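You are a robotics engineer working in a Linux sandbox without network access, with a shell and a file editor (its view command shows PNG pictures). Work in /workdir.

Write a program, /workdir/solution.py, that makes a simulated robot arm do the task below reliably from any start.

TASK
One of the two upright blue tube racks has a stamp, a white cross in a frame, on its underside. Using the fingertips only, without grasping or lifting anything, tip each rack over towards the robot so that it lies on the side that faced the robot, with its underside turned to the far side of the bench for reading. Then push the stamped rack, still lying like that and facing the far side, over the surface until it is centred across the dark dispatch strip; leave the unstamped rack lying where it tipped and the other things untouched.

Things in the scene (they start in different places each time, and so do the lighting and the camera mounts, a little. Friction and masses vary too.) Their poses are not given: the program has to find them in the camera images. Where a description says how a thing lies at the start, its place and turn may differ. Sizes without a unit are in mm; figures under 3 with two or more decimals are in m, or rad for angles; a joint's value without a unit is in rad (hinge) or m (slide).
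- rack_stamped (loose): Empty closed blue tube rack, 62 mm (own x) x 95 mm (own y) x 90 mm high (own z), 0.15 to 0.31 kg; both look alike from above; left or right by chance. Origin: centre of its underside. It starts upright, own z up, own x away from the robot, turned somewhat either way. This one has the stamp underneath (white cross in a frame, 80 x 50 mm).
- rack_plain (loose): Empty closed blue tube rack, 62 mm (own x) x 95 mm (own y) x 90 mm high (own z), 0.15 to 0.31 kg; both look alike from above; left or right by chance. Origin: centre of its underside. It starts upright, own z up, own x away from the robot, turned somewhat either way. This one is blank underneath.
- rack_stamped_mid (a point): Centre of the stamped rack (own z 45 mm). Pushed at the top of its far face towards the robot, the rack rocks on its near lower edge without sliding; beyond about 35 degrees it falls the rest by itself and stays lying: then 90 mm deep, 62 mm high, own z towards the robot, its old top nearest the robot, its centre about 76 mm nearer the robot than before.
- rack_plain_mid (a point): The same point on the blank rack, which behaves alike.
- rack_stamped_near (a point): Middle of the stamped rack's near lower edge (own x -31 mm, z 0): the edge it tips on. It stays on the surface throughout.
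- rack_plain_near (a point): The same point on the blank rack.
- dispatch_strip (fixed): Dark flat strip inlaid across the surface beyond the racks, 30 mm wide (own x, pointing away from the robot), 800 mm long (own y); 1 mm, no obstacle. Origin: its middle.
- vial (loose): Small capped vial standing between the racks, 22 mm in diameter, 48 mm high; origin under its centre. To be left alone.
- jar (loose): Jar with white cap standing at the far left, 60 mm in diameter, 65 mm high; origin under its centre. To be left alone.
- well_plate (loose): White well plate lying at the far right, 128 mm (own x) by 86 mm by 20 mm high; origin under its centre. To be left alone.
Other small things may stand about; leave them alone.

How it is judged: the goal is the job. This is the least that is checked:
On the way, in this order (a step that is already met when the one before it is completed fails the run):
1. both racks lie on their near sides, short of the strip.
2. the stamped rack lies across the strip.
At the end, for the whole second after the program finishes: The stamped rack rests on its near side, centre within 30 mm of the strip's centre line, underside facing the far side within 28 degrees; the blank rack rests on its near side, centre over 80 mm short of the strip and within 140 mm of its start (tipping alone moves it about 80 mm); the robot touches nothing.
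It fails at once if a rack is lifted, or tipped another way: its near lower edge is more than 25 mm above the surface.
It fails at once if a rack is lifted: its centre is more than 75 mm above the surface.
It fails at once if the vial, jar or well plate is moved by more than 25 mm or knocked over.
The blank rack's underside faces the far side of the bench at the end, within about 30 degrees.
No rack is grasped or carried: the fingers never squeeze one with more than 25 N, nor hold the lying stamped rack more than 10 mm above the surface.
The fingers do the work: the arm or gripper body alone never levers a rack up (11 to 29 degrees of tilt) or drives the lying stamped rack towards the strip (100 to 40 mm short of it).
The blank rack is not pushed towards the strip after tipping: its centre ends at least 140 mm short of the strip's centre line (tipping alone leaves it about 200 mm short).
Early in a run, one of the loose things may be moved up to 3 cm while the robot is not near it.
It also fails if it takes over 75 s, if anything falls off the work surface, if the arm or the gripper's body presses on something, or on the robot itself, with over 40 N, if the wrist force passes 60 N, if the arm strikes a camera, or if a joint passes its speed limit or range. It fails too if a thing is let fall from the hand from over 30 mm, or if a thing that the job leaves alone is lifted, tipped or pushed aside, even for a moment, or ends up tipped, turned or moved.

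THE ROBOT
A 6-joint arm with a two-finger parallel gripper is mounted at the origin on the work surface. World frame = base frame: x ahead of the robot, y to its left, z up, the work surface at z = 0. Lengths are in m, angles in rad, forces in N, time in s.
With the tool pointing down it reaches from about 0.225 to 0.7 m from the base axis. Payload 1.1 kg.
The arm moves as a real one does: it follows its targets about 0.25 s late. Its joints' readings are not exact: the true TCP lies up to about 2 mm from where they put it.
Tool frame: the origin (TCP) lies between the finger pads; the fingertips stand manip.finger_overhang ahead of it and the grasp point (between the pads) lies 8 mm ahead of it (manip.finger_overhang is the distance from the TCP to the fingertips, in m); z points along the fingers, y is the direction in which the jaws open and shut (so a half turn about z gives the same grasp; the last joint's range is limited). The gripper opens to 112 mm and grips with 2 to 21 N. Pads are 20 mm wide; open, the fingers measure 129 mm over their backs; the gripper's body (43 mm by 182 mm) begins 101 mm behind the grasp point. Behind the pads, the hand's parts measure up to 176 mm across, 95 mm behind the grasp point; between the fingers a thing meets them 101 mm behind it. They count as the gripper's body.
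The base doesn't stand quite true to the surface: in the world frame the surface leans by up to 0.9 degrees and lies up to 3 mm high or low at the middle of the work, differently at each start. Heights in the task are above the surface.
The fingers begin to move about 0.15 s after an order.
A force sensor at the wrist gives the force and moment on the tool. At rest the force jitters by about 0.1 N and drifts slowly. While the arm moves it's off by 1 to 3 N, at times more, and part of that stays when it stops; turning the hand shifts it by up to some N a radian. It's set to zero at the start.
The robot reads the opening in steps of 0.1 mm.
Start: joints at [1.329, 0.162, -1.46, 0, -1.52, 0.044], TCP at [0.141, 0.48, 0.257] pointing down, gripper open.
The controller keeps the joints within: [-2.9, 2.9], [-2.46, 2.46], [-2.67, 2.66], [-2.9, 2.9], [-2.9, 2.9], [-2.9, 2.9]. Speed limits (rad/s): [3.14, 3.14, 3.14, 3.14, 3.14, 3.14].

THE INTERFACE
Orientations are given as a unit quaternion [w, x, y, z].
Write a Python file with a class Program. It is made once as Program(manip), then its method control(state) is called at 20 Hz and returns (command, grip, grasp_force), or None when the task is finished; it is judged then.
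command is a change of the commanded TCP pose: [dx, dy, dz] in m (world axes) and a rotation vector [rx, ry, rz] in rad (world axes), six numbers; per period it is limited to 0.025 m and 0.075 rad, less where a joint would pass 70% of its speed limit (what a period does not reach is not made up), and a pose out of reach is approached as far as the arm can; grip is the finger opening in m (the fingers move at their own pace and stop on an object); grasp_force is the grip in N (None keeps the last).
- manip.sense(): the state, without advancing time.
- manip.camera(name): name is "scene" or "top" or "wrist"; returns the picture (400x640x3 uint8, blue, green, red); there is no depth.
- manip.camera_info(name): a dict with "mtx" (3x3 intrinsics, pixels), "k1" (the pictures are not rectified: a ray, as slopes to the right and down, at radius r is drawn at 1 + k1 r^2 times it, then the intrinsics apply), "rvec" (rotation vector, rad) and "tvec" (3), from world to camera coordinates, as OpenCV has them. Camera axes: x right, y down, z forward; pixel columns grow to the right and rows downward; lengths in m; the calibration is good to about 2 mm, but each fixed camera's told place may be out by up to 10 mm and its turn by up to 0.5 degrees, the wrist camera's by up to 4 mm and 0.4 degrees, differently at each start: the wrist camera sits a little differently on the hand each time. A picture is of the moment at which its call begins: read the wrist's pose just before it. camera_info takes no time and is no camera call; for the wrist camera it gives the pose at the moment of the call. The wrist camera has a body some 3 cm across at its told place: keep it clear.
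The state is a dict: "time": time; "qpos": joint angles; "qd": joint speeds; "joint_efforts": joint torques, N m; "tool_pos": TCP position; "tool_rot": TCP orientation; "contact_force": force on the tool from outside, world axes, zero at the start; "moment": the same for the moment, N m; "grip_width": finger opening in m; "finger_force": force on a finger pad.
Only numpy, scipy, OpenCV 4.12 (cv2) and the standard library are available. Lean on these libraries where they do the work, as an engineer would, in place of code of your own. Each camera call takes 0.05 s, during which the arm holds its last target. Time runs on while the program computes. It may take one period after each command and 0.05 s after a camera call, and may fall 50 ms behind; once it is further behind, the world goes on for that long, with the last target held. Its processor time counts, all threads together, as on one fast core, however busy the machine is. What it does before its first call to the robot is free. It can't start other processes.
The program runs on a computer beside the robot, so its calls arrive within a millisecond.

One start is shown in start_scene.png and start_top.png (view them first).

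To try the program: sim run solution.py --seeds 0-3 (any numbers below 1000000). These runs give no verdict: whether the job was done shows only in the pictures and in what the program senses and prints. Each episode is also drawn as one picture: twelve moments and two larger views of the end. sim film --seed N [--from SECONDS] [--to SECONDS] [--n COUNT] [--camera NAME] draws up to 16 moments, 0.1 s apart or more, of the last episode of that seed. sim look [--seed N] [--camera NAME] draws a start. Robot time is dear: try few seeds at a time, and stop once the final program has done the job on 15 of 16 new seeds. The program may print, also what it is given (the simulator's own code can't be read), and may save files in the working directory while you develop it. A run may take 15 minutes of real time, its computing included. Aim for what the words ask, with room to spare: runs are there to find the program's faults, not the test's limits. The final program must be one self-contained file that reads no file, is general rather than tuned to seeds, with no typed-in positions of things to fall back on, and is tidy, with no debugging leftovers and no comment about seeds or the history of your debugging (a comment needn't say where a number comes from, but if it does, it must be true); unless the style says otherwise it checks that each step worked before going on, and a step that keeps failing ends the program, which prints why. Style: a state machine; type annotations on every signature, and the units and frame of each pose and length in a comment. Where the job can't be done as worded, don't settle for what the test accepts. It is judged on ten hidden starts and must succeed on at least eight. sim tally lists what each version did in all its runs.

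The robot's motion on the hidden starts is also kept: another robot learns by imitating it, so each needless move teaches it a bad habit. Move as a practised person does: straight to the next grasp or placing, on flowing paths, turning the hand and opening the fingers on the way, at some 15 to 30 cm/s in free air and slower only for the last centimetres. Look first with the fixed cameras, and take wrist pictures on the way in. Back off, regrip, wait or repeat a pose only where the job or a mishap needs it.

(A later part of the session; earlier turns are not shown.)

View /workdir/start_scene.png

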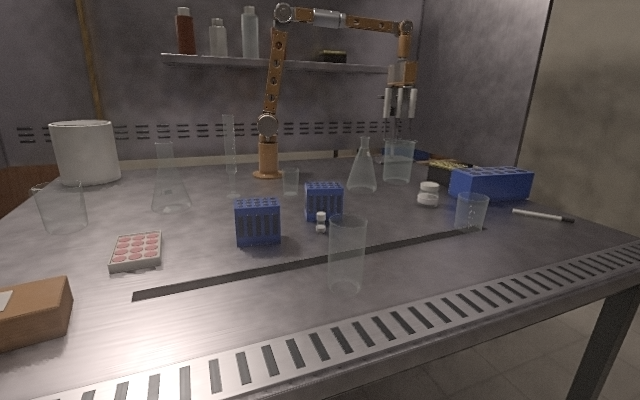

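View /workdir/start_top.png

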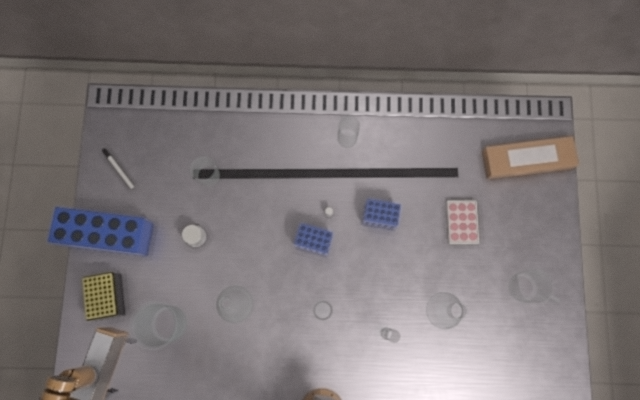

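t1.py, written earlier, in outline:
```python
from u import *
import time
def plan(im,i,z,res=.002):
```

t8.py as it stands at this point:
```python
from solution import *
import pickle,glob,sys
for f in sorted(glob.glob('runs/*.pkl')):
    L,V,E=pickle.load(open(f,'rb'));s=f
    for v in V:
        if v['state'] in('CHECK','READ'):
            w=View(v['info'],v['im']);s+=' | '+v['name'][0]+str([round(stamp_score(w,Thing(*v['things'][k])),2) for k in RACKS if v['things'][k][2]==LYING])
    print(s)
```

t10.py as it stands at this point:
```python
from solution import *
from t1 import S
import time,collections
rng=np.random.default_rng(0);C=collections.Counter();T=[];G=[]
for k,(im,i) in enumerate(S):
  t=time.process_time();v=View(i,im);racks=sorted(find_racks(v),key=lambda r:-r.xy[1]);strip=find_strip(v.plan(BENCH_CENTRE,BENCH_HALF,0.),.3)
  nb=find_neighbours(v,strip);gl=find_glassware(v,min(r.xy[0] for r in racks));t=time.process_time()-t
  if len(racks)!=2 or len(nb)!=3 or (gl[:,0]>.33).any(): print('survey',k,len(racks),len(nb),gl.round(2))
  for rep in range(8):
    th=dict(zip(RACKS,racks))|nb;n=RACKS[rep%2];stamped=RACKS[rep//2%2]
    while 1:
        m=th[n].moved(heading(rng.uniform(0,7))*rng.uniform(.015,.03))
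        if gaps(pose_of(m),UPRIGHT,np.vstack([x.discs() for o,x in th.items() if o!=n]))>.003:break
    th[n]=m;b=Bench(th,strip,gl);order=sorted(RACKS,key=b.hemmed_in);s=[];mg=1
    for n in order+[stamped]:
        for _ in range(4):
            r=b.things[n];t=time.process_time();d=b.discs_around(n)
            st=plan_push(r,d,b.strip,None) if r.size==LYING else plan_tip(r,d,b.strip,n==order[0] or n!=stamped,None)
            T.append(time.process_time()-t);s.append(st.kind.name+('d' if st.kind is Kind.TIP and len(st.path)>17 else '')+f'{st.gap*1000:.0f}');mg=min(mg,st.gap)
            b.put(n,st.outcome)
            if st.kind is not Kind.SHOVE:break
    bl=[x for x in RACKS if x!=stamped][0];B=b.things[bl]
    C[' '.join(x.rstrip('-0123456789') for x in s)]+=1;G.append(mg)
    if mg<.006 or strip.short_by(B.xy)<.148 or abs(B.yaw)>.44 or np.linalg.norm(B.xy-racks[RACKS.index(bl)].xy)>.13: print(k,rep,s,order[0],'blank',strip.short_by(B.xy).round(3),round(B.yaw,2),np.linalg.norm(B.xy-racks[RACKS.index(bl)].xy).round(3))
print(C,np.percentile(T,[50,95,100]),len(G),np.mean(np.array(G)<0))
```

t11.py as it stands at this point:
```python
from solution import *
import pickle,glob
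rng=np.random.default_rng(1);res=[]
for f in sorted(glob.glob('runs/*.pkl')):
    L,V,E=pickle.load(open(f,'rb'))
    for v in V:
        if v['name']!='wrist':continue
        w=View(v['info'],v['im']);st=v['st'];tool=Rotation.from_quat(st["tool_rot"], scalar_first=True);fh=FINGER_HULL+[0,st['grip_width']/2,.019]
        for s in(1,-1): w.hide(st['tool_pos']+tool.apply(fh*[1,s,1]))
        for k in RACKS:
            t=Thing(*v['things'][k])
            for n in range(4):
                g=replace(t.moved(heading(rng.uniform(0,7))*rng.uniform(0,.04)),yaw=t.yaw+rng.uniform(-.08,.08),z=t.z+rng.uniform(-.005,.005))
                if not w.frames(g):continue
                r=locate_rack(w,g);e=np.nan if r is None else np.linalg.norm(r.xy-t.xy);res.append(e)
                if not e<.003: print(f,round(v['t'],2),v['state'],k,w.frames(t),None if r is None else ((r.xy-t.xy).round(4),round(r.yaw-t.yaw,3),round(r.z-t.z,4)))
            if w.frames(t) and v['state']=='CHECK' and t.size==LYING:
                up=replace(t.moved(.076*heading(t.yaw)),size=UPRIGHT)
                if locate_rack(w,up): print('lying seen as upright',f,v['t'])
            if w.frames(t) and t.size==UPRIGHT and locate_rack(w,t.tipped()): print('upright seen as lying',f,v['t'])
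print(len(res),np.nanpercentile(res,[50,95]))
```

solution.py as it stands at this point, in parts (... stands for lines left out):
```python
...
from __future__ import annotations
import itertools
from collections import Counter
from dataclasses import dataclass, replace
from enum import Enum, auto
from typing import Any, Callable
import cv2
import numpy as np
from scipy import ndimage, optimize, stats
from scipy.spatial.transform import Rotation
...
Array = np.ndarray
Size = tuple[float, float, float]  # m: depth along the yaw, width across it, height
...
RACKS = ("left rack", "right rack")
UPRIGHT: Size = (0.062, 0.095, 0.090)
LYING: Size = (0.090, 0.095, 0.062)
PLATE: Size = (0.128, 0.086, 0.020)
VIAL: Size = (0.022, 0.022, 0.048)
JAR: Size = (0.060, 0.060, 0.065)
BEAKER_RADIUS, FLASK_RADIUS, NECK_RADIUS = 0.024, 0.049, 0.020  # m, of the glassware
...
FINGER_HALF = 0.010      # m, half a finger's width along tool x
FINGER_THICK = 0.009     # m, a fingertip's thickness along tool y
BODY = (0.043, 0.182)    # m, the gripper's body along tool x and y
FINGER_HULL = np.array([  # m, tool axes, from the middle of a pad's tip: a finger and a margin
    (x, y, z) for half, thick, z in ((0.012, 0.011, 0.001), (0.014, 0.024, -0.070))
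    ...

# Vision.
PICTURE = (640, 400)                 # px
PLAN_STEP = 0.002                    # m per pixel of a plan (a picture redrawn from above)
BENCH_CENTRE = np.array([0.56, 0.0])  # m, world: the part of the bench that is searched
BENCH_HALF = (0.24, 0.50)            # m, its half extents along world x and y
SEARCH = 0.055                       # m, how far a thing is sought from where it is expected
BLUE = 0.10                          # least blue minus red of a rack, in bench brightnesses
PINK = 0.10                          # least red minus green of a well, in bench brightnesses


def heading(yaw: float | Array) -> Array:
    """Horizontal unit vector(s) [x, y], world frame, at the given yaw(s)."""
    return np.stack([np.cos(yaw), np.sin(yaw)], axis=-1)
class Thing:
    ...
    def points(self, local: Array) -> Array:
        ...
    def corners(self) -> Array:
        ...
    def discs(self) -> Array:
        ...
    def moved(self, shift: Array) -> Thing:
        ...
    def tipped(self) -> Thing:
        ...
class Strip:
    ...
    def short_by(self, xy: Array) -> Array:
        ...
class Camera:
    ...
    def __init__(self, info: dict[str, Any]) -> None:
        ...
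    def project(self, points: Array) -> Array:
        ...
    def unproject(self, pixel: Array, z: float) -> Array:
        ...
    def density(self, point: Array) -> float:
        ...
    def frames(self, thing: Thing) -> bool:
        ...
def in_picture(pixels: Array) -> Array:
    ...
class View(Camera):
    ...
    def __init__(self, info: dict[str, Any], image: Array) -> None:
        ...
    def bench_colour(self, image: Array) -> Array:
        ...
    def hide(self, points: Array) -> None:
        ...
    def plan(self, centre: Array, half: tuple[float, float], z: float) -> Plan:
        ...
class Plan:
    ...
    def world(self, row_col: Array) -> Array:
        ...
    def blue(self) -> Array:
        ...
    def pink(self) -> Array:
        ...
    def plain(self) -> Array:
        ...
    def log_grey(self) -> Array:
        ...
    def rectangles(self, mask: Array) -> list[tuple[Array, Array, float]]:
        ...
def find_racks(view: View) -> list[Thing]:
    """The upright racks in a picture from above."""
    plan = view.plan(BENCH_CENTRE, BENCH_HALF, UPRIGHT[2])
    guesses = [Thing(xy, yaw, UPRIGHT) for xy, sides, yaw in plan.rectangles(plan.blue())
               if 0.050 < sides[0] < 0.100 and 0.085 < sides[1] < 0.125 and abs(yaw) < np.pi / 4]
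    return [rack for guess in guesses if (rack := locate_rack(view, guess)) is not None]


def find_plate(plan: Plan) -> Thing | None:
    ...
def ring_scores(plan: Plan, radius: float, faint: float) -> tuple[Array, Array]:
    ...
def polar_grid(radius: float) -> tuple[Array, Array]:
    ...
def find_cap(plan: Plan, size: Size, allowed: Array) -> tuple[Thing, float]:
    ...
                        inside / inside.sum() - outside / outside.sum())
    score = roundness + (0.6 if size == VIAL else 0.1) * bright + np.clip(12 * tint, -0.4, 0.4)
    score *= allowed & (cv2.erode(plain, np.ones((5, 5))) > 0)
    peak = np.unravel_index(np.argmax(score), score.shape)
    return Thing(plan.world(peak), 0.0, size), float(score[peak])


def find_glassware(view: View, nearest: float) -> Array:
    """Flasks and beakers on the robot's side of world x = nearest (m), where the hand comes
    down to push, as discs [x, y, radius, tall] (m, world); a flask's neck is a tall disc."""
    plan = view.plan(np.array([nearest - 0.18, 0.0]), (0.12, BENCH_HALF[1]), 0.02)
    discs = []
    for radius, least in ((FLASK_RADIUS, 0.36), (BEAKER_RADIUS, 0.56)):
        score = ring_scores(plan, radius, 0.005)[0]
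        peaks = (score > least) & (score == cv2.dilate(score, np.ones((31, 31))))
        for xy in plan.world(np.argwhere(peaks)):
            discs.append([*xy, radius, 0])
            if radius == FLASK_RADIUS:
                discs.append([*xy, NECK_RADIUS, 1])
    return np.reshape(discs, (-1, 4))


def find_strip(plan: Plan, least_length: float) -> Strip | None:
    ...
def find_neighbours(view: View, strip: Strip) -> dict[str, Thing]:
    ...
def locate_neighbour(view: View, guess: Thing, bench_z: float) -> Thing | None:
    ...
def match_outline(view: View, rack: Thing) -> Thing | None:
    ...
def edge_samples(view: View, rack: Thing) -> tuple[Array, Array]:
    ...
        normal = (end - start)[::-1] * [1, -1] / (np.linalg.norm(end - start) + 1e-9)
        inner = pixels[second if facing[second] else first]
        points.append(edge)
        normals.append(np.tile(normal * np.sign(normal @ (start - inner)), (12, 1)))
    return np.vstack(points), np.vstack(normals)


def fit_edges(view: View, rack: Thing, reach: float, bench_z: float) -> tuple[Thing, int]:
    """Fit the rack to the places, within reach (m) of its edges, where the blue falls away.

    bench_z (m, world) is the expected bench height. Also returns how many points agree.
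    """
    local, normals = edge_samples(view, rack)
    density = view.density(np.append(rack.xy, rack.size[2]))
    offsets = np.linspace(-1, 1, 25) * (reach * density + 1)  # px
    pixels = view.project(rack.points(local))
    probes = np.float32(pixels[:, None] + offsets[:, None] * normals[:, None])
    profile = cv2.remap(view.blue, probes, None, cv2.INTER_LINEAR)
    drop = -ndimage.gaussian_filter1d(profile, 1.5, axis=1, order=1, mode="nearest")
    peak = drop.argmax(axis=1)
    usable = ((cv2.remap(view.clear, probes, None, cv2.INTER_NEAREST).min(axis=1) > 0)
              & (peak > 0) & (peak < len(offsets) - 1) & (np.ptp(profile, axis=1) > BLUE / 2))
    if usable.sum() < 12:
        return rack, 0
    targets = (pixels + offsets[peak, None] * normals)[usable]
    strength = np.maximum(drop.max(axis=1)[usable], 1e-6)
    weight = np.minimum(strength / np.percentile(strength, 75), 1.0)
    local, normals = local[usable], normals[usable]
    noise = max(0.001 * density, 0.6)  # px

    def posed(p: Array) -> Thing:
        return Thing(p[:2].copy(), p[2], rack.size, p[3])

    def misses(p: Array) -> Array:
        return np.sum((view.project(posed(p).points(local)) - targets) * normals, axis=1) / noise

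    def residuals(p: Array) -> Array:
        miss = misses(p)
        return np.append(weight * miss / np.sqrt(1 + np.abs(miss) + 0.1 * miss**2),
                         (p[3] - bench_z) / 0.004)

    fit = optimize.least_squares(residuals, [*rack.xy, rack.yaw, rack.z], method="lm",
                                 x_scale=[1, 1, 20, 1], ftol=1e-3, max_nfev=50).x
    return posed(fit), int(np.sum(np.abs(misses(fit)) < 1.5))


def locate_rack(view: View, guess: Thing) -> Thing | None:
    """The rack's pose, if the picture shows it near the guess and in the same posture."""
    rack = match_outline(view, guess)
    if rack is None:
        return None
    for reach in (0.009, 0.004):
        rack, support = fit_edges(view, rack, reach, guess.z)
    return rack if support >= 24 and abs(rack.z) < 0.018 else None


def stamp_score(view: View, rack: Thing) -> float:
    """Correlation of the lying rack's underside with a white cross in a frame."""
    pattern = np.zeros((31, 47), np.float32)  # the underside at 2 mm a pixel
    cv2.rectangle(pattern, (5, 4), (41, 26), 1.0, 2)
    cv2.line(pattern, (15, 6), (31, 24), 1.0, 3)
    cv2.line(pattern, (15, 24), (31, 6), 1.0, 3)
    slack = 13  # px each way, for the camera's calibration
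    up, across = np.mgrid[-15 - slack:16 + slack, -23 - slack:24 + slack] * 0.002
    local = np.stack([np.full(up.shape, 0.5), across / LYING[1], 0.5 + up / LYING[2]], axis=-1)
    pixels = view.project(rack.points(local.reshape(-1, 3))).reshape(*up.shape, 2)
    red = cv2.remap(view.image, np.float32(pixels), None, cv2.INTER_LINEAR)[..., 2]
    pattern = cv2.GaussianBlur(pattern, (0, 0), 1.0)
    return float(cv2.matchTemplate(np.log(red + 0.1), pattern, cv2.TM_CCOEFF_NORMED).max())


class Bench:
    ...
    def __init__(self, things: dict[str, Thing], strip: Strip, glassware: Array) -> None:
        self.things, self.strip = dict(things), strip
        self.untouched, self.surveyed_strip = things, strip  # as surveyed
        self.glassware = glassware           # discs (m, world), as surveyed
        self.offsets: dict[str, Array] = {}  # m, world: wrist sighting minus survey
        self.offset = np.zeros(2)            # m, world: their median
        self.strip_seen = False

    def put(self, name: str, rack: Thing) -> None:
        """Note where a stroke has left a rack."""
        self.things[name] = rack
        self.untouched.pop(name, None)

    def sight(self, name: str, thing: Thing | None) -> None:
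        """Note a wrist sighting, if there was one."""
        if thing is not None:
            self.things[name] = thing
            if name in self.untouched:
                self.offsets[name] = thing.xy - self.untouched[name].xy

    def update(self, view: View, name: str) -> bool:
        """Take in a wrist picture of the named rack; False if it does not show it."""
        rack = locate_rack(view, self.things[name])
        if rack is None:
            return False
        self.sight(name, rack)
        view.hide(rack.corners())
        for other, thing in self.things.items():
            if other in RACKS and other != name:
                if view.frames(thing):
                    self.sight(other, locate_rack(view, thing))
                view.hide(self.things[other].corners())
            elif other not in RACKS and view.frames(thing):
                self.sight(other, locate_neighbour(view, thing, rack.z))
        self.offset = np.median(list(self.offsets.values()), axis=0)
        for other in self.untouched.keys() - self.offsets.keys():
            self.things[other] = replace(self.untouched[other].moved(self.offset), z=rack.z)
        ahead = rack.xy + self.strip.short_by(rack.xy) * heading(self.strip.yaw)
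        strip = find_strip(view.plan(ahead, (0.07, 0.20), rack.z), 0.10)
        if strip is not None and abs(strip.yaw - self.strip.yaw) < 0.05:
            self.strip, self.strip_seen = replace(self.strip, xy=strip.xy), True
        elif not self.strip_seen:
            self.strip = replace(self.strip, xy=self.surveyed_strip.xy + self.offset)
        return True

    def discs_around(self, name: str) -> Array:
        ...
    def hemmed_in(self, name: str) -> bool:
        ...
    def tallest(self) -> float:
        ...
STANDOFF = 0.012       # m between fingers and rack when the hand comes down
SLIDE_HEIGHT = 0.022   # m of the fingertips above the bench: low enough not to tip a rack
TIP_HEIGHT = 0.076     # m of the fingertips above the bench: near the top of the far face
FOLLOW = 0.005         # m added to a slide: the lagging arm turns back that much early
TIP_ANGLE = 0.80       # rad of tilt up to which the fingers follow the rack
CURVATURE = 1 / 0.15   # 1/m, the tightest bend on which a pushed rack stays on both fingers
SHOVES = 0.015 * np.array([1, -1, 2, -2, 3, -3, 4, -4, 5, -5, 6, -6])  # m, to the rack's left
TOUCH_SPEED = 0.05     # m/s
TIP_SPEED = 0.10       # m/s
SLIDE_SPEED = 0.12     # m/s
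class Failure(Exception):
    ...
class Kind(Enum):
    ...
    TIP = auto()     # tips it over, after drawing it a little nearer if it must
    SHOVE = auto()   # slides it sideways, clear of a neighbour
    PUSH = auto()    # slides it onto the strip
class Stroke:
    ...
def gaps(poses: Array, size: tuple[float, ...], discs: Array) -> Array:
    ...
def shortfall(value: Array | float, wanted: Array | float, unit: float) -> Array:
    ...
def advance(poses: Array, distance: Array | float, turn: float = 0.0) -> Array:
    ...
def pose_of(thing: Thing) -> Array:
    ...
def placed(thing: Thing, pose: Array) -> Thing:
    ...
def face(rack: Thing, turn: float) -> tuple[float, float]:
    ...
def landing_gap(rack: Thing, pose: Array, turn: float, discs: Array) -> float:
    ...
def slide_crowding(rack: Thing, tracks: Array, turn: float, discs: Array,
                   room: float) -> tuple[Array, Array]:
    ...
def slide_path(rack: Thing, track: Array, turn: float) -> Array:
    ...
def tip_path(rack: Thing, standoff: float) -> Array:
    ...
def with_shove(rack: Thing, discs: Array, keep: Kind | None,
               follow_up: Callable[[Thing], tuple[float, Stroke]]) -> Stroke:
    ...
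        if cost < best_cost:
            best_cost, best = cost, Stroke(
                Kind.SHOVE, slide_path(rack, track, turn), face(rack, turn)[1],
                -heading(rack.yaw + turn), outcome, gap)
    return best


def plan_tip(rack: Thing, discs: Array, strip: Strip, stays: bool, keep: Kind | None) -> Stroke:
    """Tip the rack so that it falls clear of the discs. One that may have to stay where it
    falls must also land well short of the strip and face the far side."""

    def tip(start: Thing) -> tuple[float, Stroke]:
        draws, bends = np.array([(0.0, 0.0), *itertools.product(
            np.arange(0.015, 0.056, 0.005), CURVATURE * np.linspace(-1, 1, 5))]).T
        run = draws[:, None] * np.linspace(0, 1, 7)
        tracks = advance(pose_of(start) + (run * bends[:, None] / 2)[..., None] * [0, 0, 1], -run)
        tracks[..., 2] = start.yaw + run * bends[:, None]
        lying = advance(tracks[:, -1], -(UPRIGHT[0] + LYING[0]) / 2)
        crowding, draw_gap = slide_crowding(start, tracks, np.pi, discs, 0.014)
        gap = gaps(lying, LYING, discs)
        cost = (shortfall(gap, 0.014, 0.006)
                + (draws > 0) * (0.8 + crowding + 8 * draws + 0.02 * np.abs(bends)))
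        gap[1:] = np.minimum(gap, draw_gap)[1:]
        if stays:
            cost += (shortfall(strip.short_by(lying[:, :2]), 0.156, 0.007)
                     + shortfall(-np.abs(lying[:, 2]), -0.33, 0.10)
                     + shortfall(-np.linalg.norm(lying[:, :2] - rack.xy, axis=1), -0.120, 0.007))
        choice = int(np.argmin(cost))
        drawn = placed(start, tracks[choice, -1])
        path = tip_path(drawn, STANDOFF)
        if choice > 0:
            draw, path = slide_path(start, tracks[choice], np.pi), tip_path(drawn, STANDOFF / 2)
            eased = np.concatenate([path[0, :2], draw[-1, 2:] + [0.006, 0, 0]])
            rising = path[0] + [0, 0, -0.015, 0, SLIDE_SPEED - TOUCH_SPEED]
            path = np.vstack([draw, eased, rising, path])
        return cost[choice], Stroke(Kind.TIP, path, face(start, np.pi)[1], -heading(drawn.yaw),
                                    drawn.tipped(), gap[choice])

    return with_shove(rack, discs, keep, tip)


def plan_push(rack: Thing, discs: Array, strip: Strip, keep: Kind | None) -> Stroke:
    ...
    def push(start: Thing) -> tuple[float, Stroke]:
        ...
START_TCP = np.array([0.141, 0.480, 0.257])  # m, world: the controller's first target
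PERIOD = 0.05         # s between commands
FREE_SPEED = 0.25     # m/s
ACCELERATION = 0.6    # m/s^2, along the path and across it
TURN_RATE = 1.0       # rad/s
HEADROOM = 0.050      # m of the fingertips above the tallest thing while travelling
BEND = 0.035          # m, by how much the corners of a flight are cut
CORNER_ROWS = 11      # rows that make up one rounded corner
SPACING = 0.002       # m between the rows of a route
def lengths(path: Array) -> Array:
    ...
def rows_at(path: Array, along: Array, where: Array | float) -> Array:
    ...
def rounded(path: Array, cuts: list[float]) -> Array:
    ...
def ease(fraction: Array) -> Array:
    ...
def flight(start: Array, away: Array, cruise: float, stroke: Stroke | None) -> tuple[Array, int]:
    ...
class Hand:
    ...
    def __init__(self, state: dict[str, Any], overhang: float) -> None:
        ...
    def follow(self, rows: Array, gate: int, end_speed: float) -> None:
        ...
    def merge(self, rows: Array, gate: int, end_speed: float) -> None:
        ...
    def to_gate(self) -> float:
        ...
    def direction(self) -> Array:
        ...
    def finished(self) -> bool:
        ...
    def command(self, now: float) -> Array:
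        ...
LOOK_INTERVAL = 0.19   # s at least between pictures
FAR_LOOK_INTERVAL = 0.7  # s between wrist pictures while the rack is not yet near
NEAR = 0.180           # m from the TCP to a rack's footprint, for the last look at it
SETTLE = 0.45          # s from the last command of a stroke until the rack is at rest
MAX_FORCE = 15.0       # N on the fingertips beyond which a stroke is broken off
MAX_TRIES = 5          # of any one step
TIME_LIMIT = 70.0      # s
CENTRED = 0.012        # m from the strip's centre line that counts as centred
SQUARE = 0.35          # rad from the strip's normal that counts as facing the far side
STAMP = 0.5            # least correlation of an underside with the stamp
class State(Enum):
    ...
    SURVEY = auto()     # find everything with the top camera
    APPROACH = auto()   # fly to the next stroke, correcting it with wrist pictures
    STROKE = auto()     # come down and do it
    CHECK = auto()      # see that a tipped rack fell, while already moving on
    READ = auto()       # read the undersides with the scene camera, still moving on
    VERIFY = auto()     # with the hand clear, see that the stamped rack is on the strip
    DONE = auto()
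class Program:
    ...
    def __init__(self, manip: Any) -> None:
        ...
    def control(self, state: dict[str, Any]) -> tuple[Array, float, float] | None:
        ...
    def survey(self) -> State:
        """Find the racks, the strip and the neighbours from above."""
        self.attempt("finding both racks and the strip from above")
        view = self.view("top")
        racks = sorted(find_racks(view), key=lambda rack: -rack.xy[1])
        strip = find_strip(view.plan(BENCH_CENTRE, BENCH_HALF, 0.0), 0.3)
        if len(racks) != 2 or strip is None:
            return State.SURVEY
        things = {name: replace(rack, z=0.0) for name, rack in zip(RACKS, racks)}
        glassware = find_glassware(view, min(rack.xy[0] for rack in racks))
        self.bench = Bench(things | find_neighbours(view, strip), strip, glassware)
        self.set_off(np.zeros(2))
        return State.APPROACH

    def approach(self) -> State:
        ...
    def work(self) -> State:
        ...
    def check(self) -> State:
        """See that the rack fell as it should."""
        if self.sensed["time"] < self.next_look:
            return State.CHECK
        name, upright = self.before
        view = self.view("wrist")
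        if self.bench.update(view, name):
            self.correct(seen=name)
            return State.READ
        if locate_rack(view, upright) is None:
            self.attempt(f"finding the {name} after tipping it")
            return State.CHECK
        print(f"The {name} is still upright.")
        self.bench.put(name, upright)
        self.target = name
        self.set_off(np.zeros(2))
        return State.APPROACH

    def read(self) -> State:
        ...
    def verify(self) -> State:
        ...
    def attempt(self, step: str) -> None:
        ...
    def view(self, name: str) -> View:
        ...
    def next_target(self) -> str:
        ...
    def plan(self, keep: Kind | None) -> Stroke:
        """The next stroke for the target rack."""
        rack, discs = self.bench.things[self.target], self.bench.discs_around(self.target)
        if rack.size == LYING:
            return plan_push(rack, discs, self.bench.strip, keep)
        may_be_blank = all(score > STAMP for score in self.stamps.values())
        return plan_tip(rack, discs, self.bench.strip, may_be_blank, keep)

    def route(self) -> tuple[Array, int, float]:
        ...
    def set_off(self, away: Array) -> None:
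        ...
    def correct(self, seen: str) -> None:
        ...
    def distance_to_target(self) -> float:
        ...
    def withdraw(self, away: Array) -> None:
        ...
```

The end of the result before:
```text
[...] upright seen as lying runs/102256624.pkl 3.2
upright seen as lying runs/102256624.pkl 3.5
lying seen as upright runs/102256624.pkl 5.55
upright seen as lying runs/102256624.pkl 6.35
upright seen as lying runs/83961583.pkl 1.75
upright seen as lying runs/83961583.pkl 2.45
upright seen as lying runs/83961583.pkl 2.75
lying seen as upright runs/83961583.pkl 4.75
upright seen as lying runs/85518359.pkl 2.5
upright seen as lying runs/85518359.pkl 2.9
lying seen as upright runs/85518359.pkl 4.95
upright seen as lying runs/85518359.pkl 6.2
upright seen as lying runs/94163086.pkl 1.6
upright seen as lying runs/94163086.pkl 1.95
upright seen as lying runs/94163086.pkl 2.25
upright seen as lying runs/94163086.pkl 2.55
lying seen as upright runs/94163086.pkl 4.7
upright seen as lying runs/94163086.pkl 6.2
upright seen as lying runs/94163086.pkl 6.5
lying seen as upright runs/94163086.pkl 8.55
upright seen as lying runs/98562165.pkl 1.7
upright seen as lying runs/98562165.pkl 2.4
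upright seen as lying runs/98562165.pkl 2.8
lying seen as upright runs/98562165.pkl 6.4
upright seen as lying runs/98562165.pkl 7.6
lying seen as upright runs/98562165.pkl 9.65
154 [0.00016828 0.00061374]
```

```bash
cd /workdir; python3 - <<'E'
s=open('solution.py').read()
def cut(s,x,y,new):
    i=s.index(x);j=s.index(y,i) if y else len(s);return s[:i]+new+s[j:]
def rep(a,b):
    global s
    assert a in s,a
    s=s.replace(a,b)
s=cut(s,"def find_glassware(","        for xy in plan.world(np.argwhere",'''def find_glassware(view: View) -> Array:
    """Flasks and beakers along the near edge of the searched bench, where the hand comes down
    to push, as discs [x, y, radius, tall] (m, world); a flask's neck is a tall disc."""
    plan = view.plan(BENCH_CENTRE - [BENCH_HALF[0] + 0.04, 0], (0.12, BENCH_HALF[1]), 0.02)
    discs = []
    for radius, least in ((FLASK_RADIUS, 0.36), (BEAKER_RADIUS, 0.56)):
        score = ring_scores(plan, radius, 0.005)[0]
        score[:30] = score[-30:] = 0  # rings that would not fit into the plan
        peaks = (score > least) & (score == cv2.dilate(score, np.ones((31, 31))))
''')
rep('''        glassware = find_glassware(view, min(rack.xy[0] for rack in racks))
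''','');rep("strip), strip, glassware)","strip), strip, find_glassware(view))")
rep("bench_z: float) -> tuple[Thing, int]:","bench_z: float) -> tuple[Thing, float]:")
rep("Also returns how many points agree.","Also returns the share of the edges\n    in sight that agree with the fit.")
rep('''    usable = ((cv2.remap(view.clear, probes, None, cv2.INTER_NEAREST).min(axis=1) > 0)
              & (peak > 0) & (peak < len(offsets) - 1) & (np.ptp(profile, axis=1) > BLUE / 2))
    if usable.sum() < 12:
        return rack, 0
''','''    in_sight = cv2.remap(view.clear, probes, None, cv2.INTER_NEAREST).min(axis=1) > 0
    usable = (in_sight & (peak > 0) & (peak < len(offsets) - 1)
              & (np.ptp(profile, axis=1) > BLUE / 2))
    if usable.sum() < 18:
        return rack, 0.0
''')
rep("int(np.sum(np.abs(misses(fit)) < 1.5))","float(np.sum(np.abs(misses(fit)) < 1.5) / in_sight.sum())")
open('solution.py','w').write(s)
E
sed -i 's/find_glassware(v,min(r.xy\[0\] for r in racks))/find_glassware(v)/' t10.py
cat > t12.py <<'E'
from solution import *
import pickle,glob
from t1 import S
def q(w,g):
    r=match_outline(w,g)
    if r is None:return (0,0,0)
    for reach in (.009,.004): r,s=fit_edges(w,r,reach,g.z)
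    return round(s,2),round(1000*(r.z-g.z)),round(1000*np.linalg.norm(r.xy-g.xy))
good=[];bad=[]
for f in sorted(glob.glob('runs/*.pkl')):
    L,V,E=pickle.load(open(f,'rb'))
    for v in V:
        if v['name']!='wrist':continue
        w=View(v['info'],v['im']);st=v['st'];tool=Rotation.from_quat(st["tool_rot"], scalar_first=True);fh=FINGER_HULL+[0,st['grip_width']/2,.019]
        for s in(1,-1): w.hide(st['tool_pos']+tool.apply(fh*[1,s,1]))
        for k in RACKS:
            t=Thing(*v['things'][k])
            if not w.frames(t):continue
            good.append(q(w,t)[0]);bad.append(q(w,t.tipped() if t.size==UPRIGHT else replace(t.moved(.076*heading(t.yaw)),size=UPRIGHT)))
print(sorted(good));print(sorted(bad)[-25:])
E
sed -i 's/return rack if support >= 24 and/return rack if support > 0.0 and/' solution.py; python3 t12.py; cat >> t12.py <<'E'
top=[]
for im,i in S:
    w=View(i,im);top+=[q(w,replace(r,z=0))[0] for r in find_racks(w)]
print(sorted(top)[:15])
E
python3 t12.py | tail -1
```

```text
[0.59, 0.66, 0.66, 0.75, 0.76, 0.79, 0.79, 0.8, 0.8, 0.81, 0.83, 0.85, 0.85, 0.88, 0.88, 0.88, 0.88, 0.89, 0.9, 0.91, 0.94, 0.95, 0.96, 0.96, 0.96, 0.97, 0.97, 0.97, 0.97, 0.98, 0.99, 1.0, 1.0, 1.0, 1.0, 1.0, 1.0, 1.0, 1.0, 1.0, 1.0]
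[(0.41, 1, 67), (0.42, -8, 64), (0.42, 12, 61), (0.43, -1, 59), (0.43, 14, 60), (0.45, 0, 52), (0.47, -7, 61), (0.48, -13, 61), (0.48, -4, 62), (0.48, 1, 68), (0.48, 8, 62), (0.5, 5, 62), (0.51, -10, 54), (0.51, -8, 50), (0.51, -3, 52), (0.51, 6, 63), (0.54, -5, 66), (0.57, -3, 63), (0.59, 1, 58), (0.6, -3, 63), (0.6, 6, 57), (0.63, -1, 62), (0.64, -23, 62), (0.66, -17, 62), (0.76, 0, 66)]
[0.31, 0.34, 0.4, 0.4, 0.41, 0.42, 0.42, 0.43, 0.44, 0.44, 0.45, 0.45, 0.46, 0.46, 0.46]
```

```bash
cd /workdir; python3 - <<'E'
s=open('solution.py').read()
def cut(s,x,y,new):
    i=s.index(x);j=s.index(y,i) if y else len(s);return s[:i]+new+s[j:]
def rep(a,b):
    global s
    assert a in s,a
    s=s.replace(a,b)
s=cut(s,"def locate_rack(","def stamp_score",'''def locate_rack(view: View, guess: Thing, within: float, agreement: float = 0.5) -> Thing | None:
    """The rack's pose, if the picture shows it within some distance (m) of the guess, with
    that share of its edges in agreement."""
    rack = match_outline(view, guess)
    if rack is None:
        return None
    for reach in (0.009, 0.004):
        rack, share = fit_edges(view, rack, reach, guess.z)
    plausible = np.linalg.norm(rack.xy - guess.xy) < within and abs(rack.z) < 0.018
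    return rack if plausible and share > agreement else None


''')
rep("    return [rack for guess in guesses if (rack := locate_rack(view, guess)) is not None]","    racks = [locate_rack(view, guess, SEARCH, agreement=0.15) for guess in guesses]\n    return [rack for rack in racks if rack is not None]")
rep("        rack = locate_rack(view, self.things[name])\n","        rack = self.locate(view, name)\n")
rep("self.sight(other, locate_rack(view, thing))","self.sight(other, self.locate(view, other))")
rep("    def update(self, view",'''    def locate(self, view: View, name: str) -> Thing | None:
        """The named rack in a wrist picture, if it is about where and how it should be."""
        return locate_rack(view, self.things[name], STRAY if name in self.offsets else 1.2 * SEARCH)

    def update(self, view''')
rep("locate_rack(view, upright)","locate_rack(view, upright, STRAY)")
rep("BLUE = 0.10 ","STRAY = 0.040                        # m, less than tipping moves a rack, more than a nudge\nBLUE = 0.10 ")
# the start of a rack that may have to stay
rep('''def plan_tip(rack: Thing, discs: Array, strip: Strip, stays: bool, keep: Kind | None) -> Stroke:
    """Tip the rack so that it falls clear of the discs. One that may have to stay where it
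    falls must also land well short of the strip and face the far side."""''','''def plan_tip(rack: Thing, discs: Array, strip: Strip, home: Array | None,
             keep: Kind | None) -> Stroke:
    """Tip the rack so that it falls clear of the discs.

    A rack that may be the blank one has a home, its start (m, world): as it stays where it
    falls, it must also land near that, well short of the strip, and facing the far side.
    """''')
rep("        if stays:","        if home is not None:")
rep("lying[:, :2] - rack.xy, axis=1), -0.120","lying[:, :2] - home, axis=1), -0.120")
rep('''        return plan_tip(rack, discs, self.bench.strip, may_be_blank, keep)''','''        home = self.bench.surveyed[self.target].xy + self.bench.offset if may_be_blank else None
        return plan_tip(rack, discs, self.bench.strip, home, keep)''')
rep("        self.untouched, self.surveyed_strip = things, strip  # as surveyed\n","        self.surveyed, self.surveyed_strip = things, strip\n        self.untouched = set(things)         # names of the things no stroke has moved\n")
rep("self.untouched.pop(name, None)","self.untouched.discard(name)")
rep("thing.xy - self.untouched[name].xy","thing.xy - self.surveyed[name].xy")
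rep("self.untouched.keys() - self.offsets.keys()","self.untouched - self.offsets.keys()")
rep("self.untouched[other].moved","self.surveyed[other].moved")
open('solution.py','w').write(s)
E
sed -i 's/n==order\[0\] or n!=stamped,None/racks[RACKS.index(n)].xy if n==order[0] or n!=stamped else None,None/' t10.py
sed -i 's/locate_rack(w,g)/locate_rack(w,g,.045)/; s/locate_rack(w,up)/locate_rack(w,up,STRAY)/; s/locate_rack(w,t.tipped())/locate_rack(w,t.tipped(),STRAY)/' t11.py
OMP_NUM_THREADS=1 python3 t10.py; python3 t11.py
```

```text
5 3 ['TIP55', 'TIPd4', 'PUSH13'] left rack blank 0.203 -0.35 0.076
7 4 ['TIP23', 'TIP69', 'SHOVE4', 'PUSH13'] left rack blank 0.21 -0.35 0.076
25 0 ['TIP23', 'TIP47', 'PUSH-3'] left rack blank 0.169 -0.16 0.076
25 1 ['TIP35', 'TIP59', 'PUSH5'] left rack blank 0.156 -0.16 0.067
25 4 ['TIP29', 'TIP47', 'PUSH-0'] left rack blank 0.169 -0.16 0.076
25 5 ['TIP35', 'TIPd62', 'PUSH5'] left rack blank 0.159 -0.16 0.071
31 2 ['TIP59', 'SHOVE20', 'TIP15', 'PUSH5'] left rack blank 0.206 -0.27 0.061
31 6 ['TIP46', 'SHOVE8', 'TIP15', 'PUSH5'] left rack blank 0.2 -0.27 0.048
Counter({'TIP TIP PUSH': 306, 'TIPd TIP PUSH': 25, 'TIP TIP SHOVE PUSH': 15, 'TIP TIPd PUSH': 14, 'TIP SHOVE TIP PUSH': 9, 'TIP SHOVE TIPd PUSH': 5, 'TIPd TIPd PUSH': 3, 'TIPd TIP SHOVE SHOVE PUSH': 2, 'SHOVE TIP TIP PUSH': 2, 'TIPd TIP SHOVE PUSH': 1, 'SHOVE TIP TIPd SHOVE PUSH': 1, 'TIP TIPd SHOVE PUSH': 1}) [0.00198677 0.00532882 0.07286671] 384 0.005208333333333333
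154 [0.00016828 0.00061374]
```

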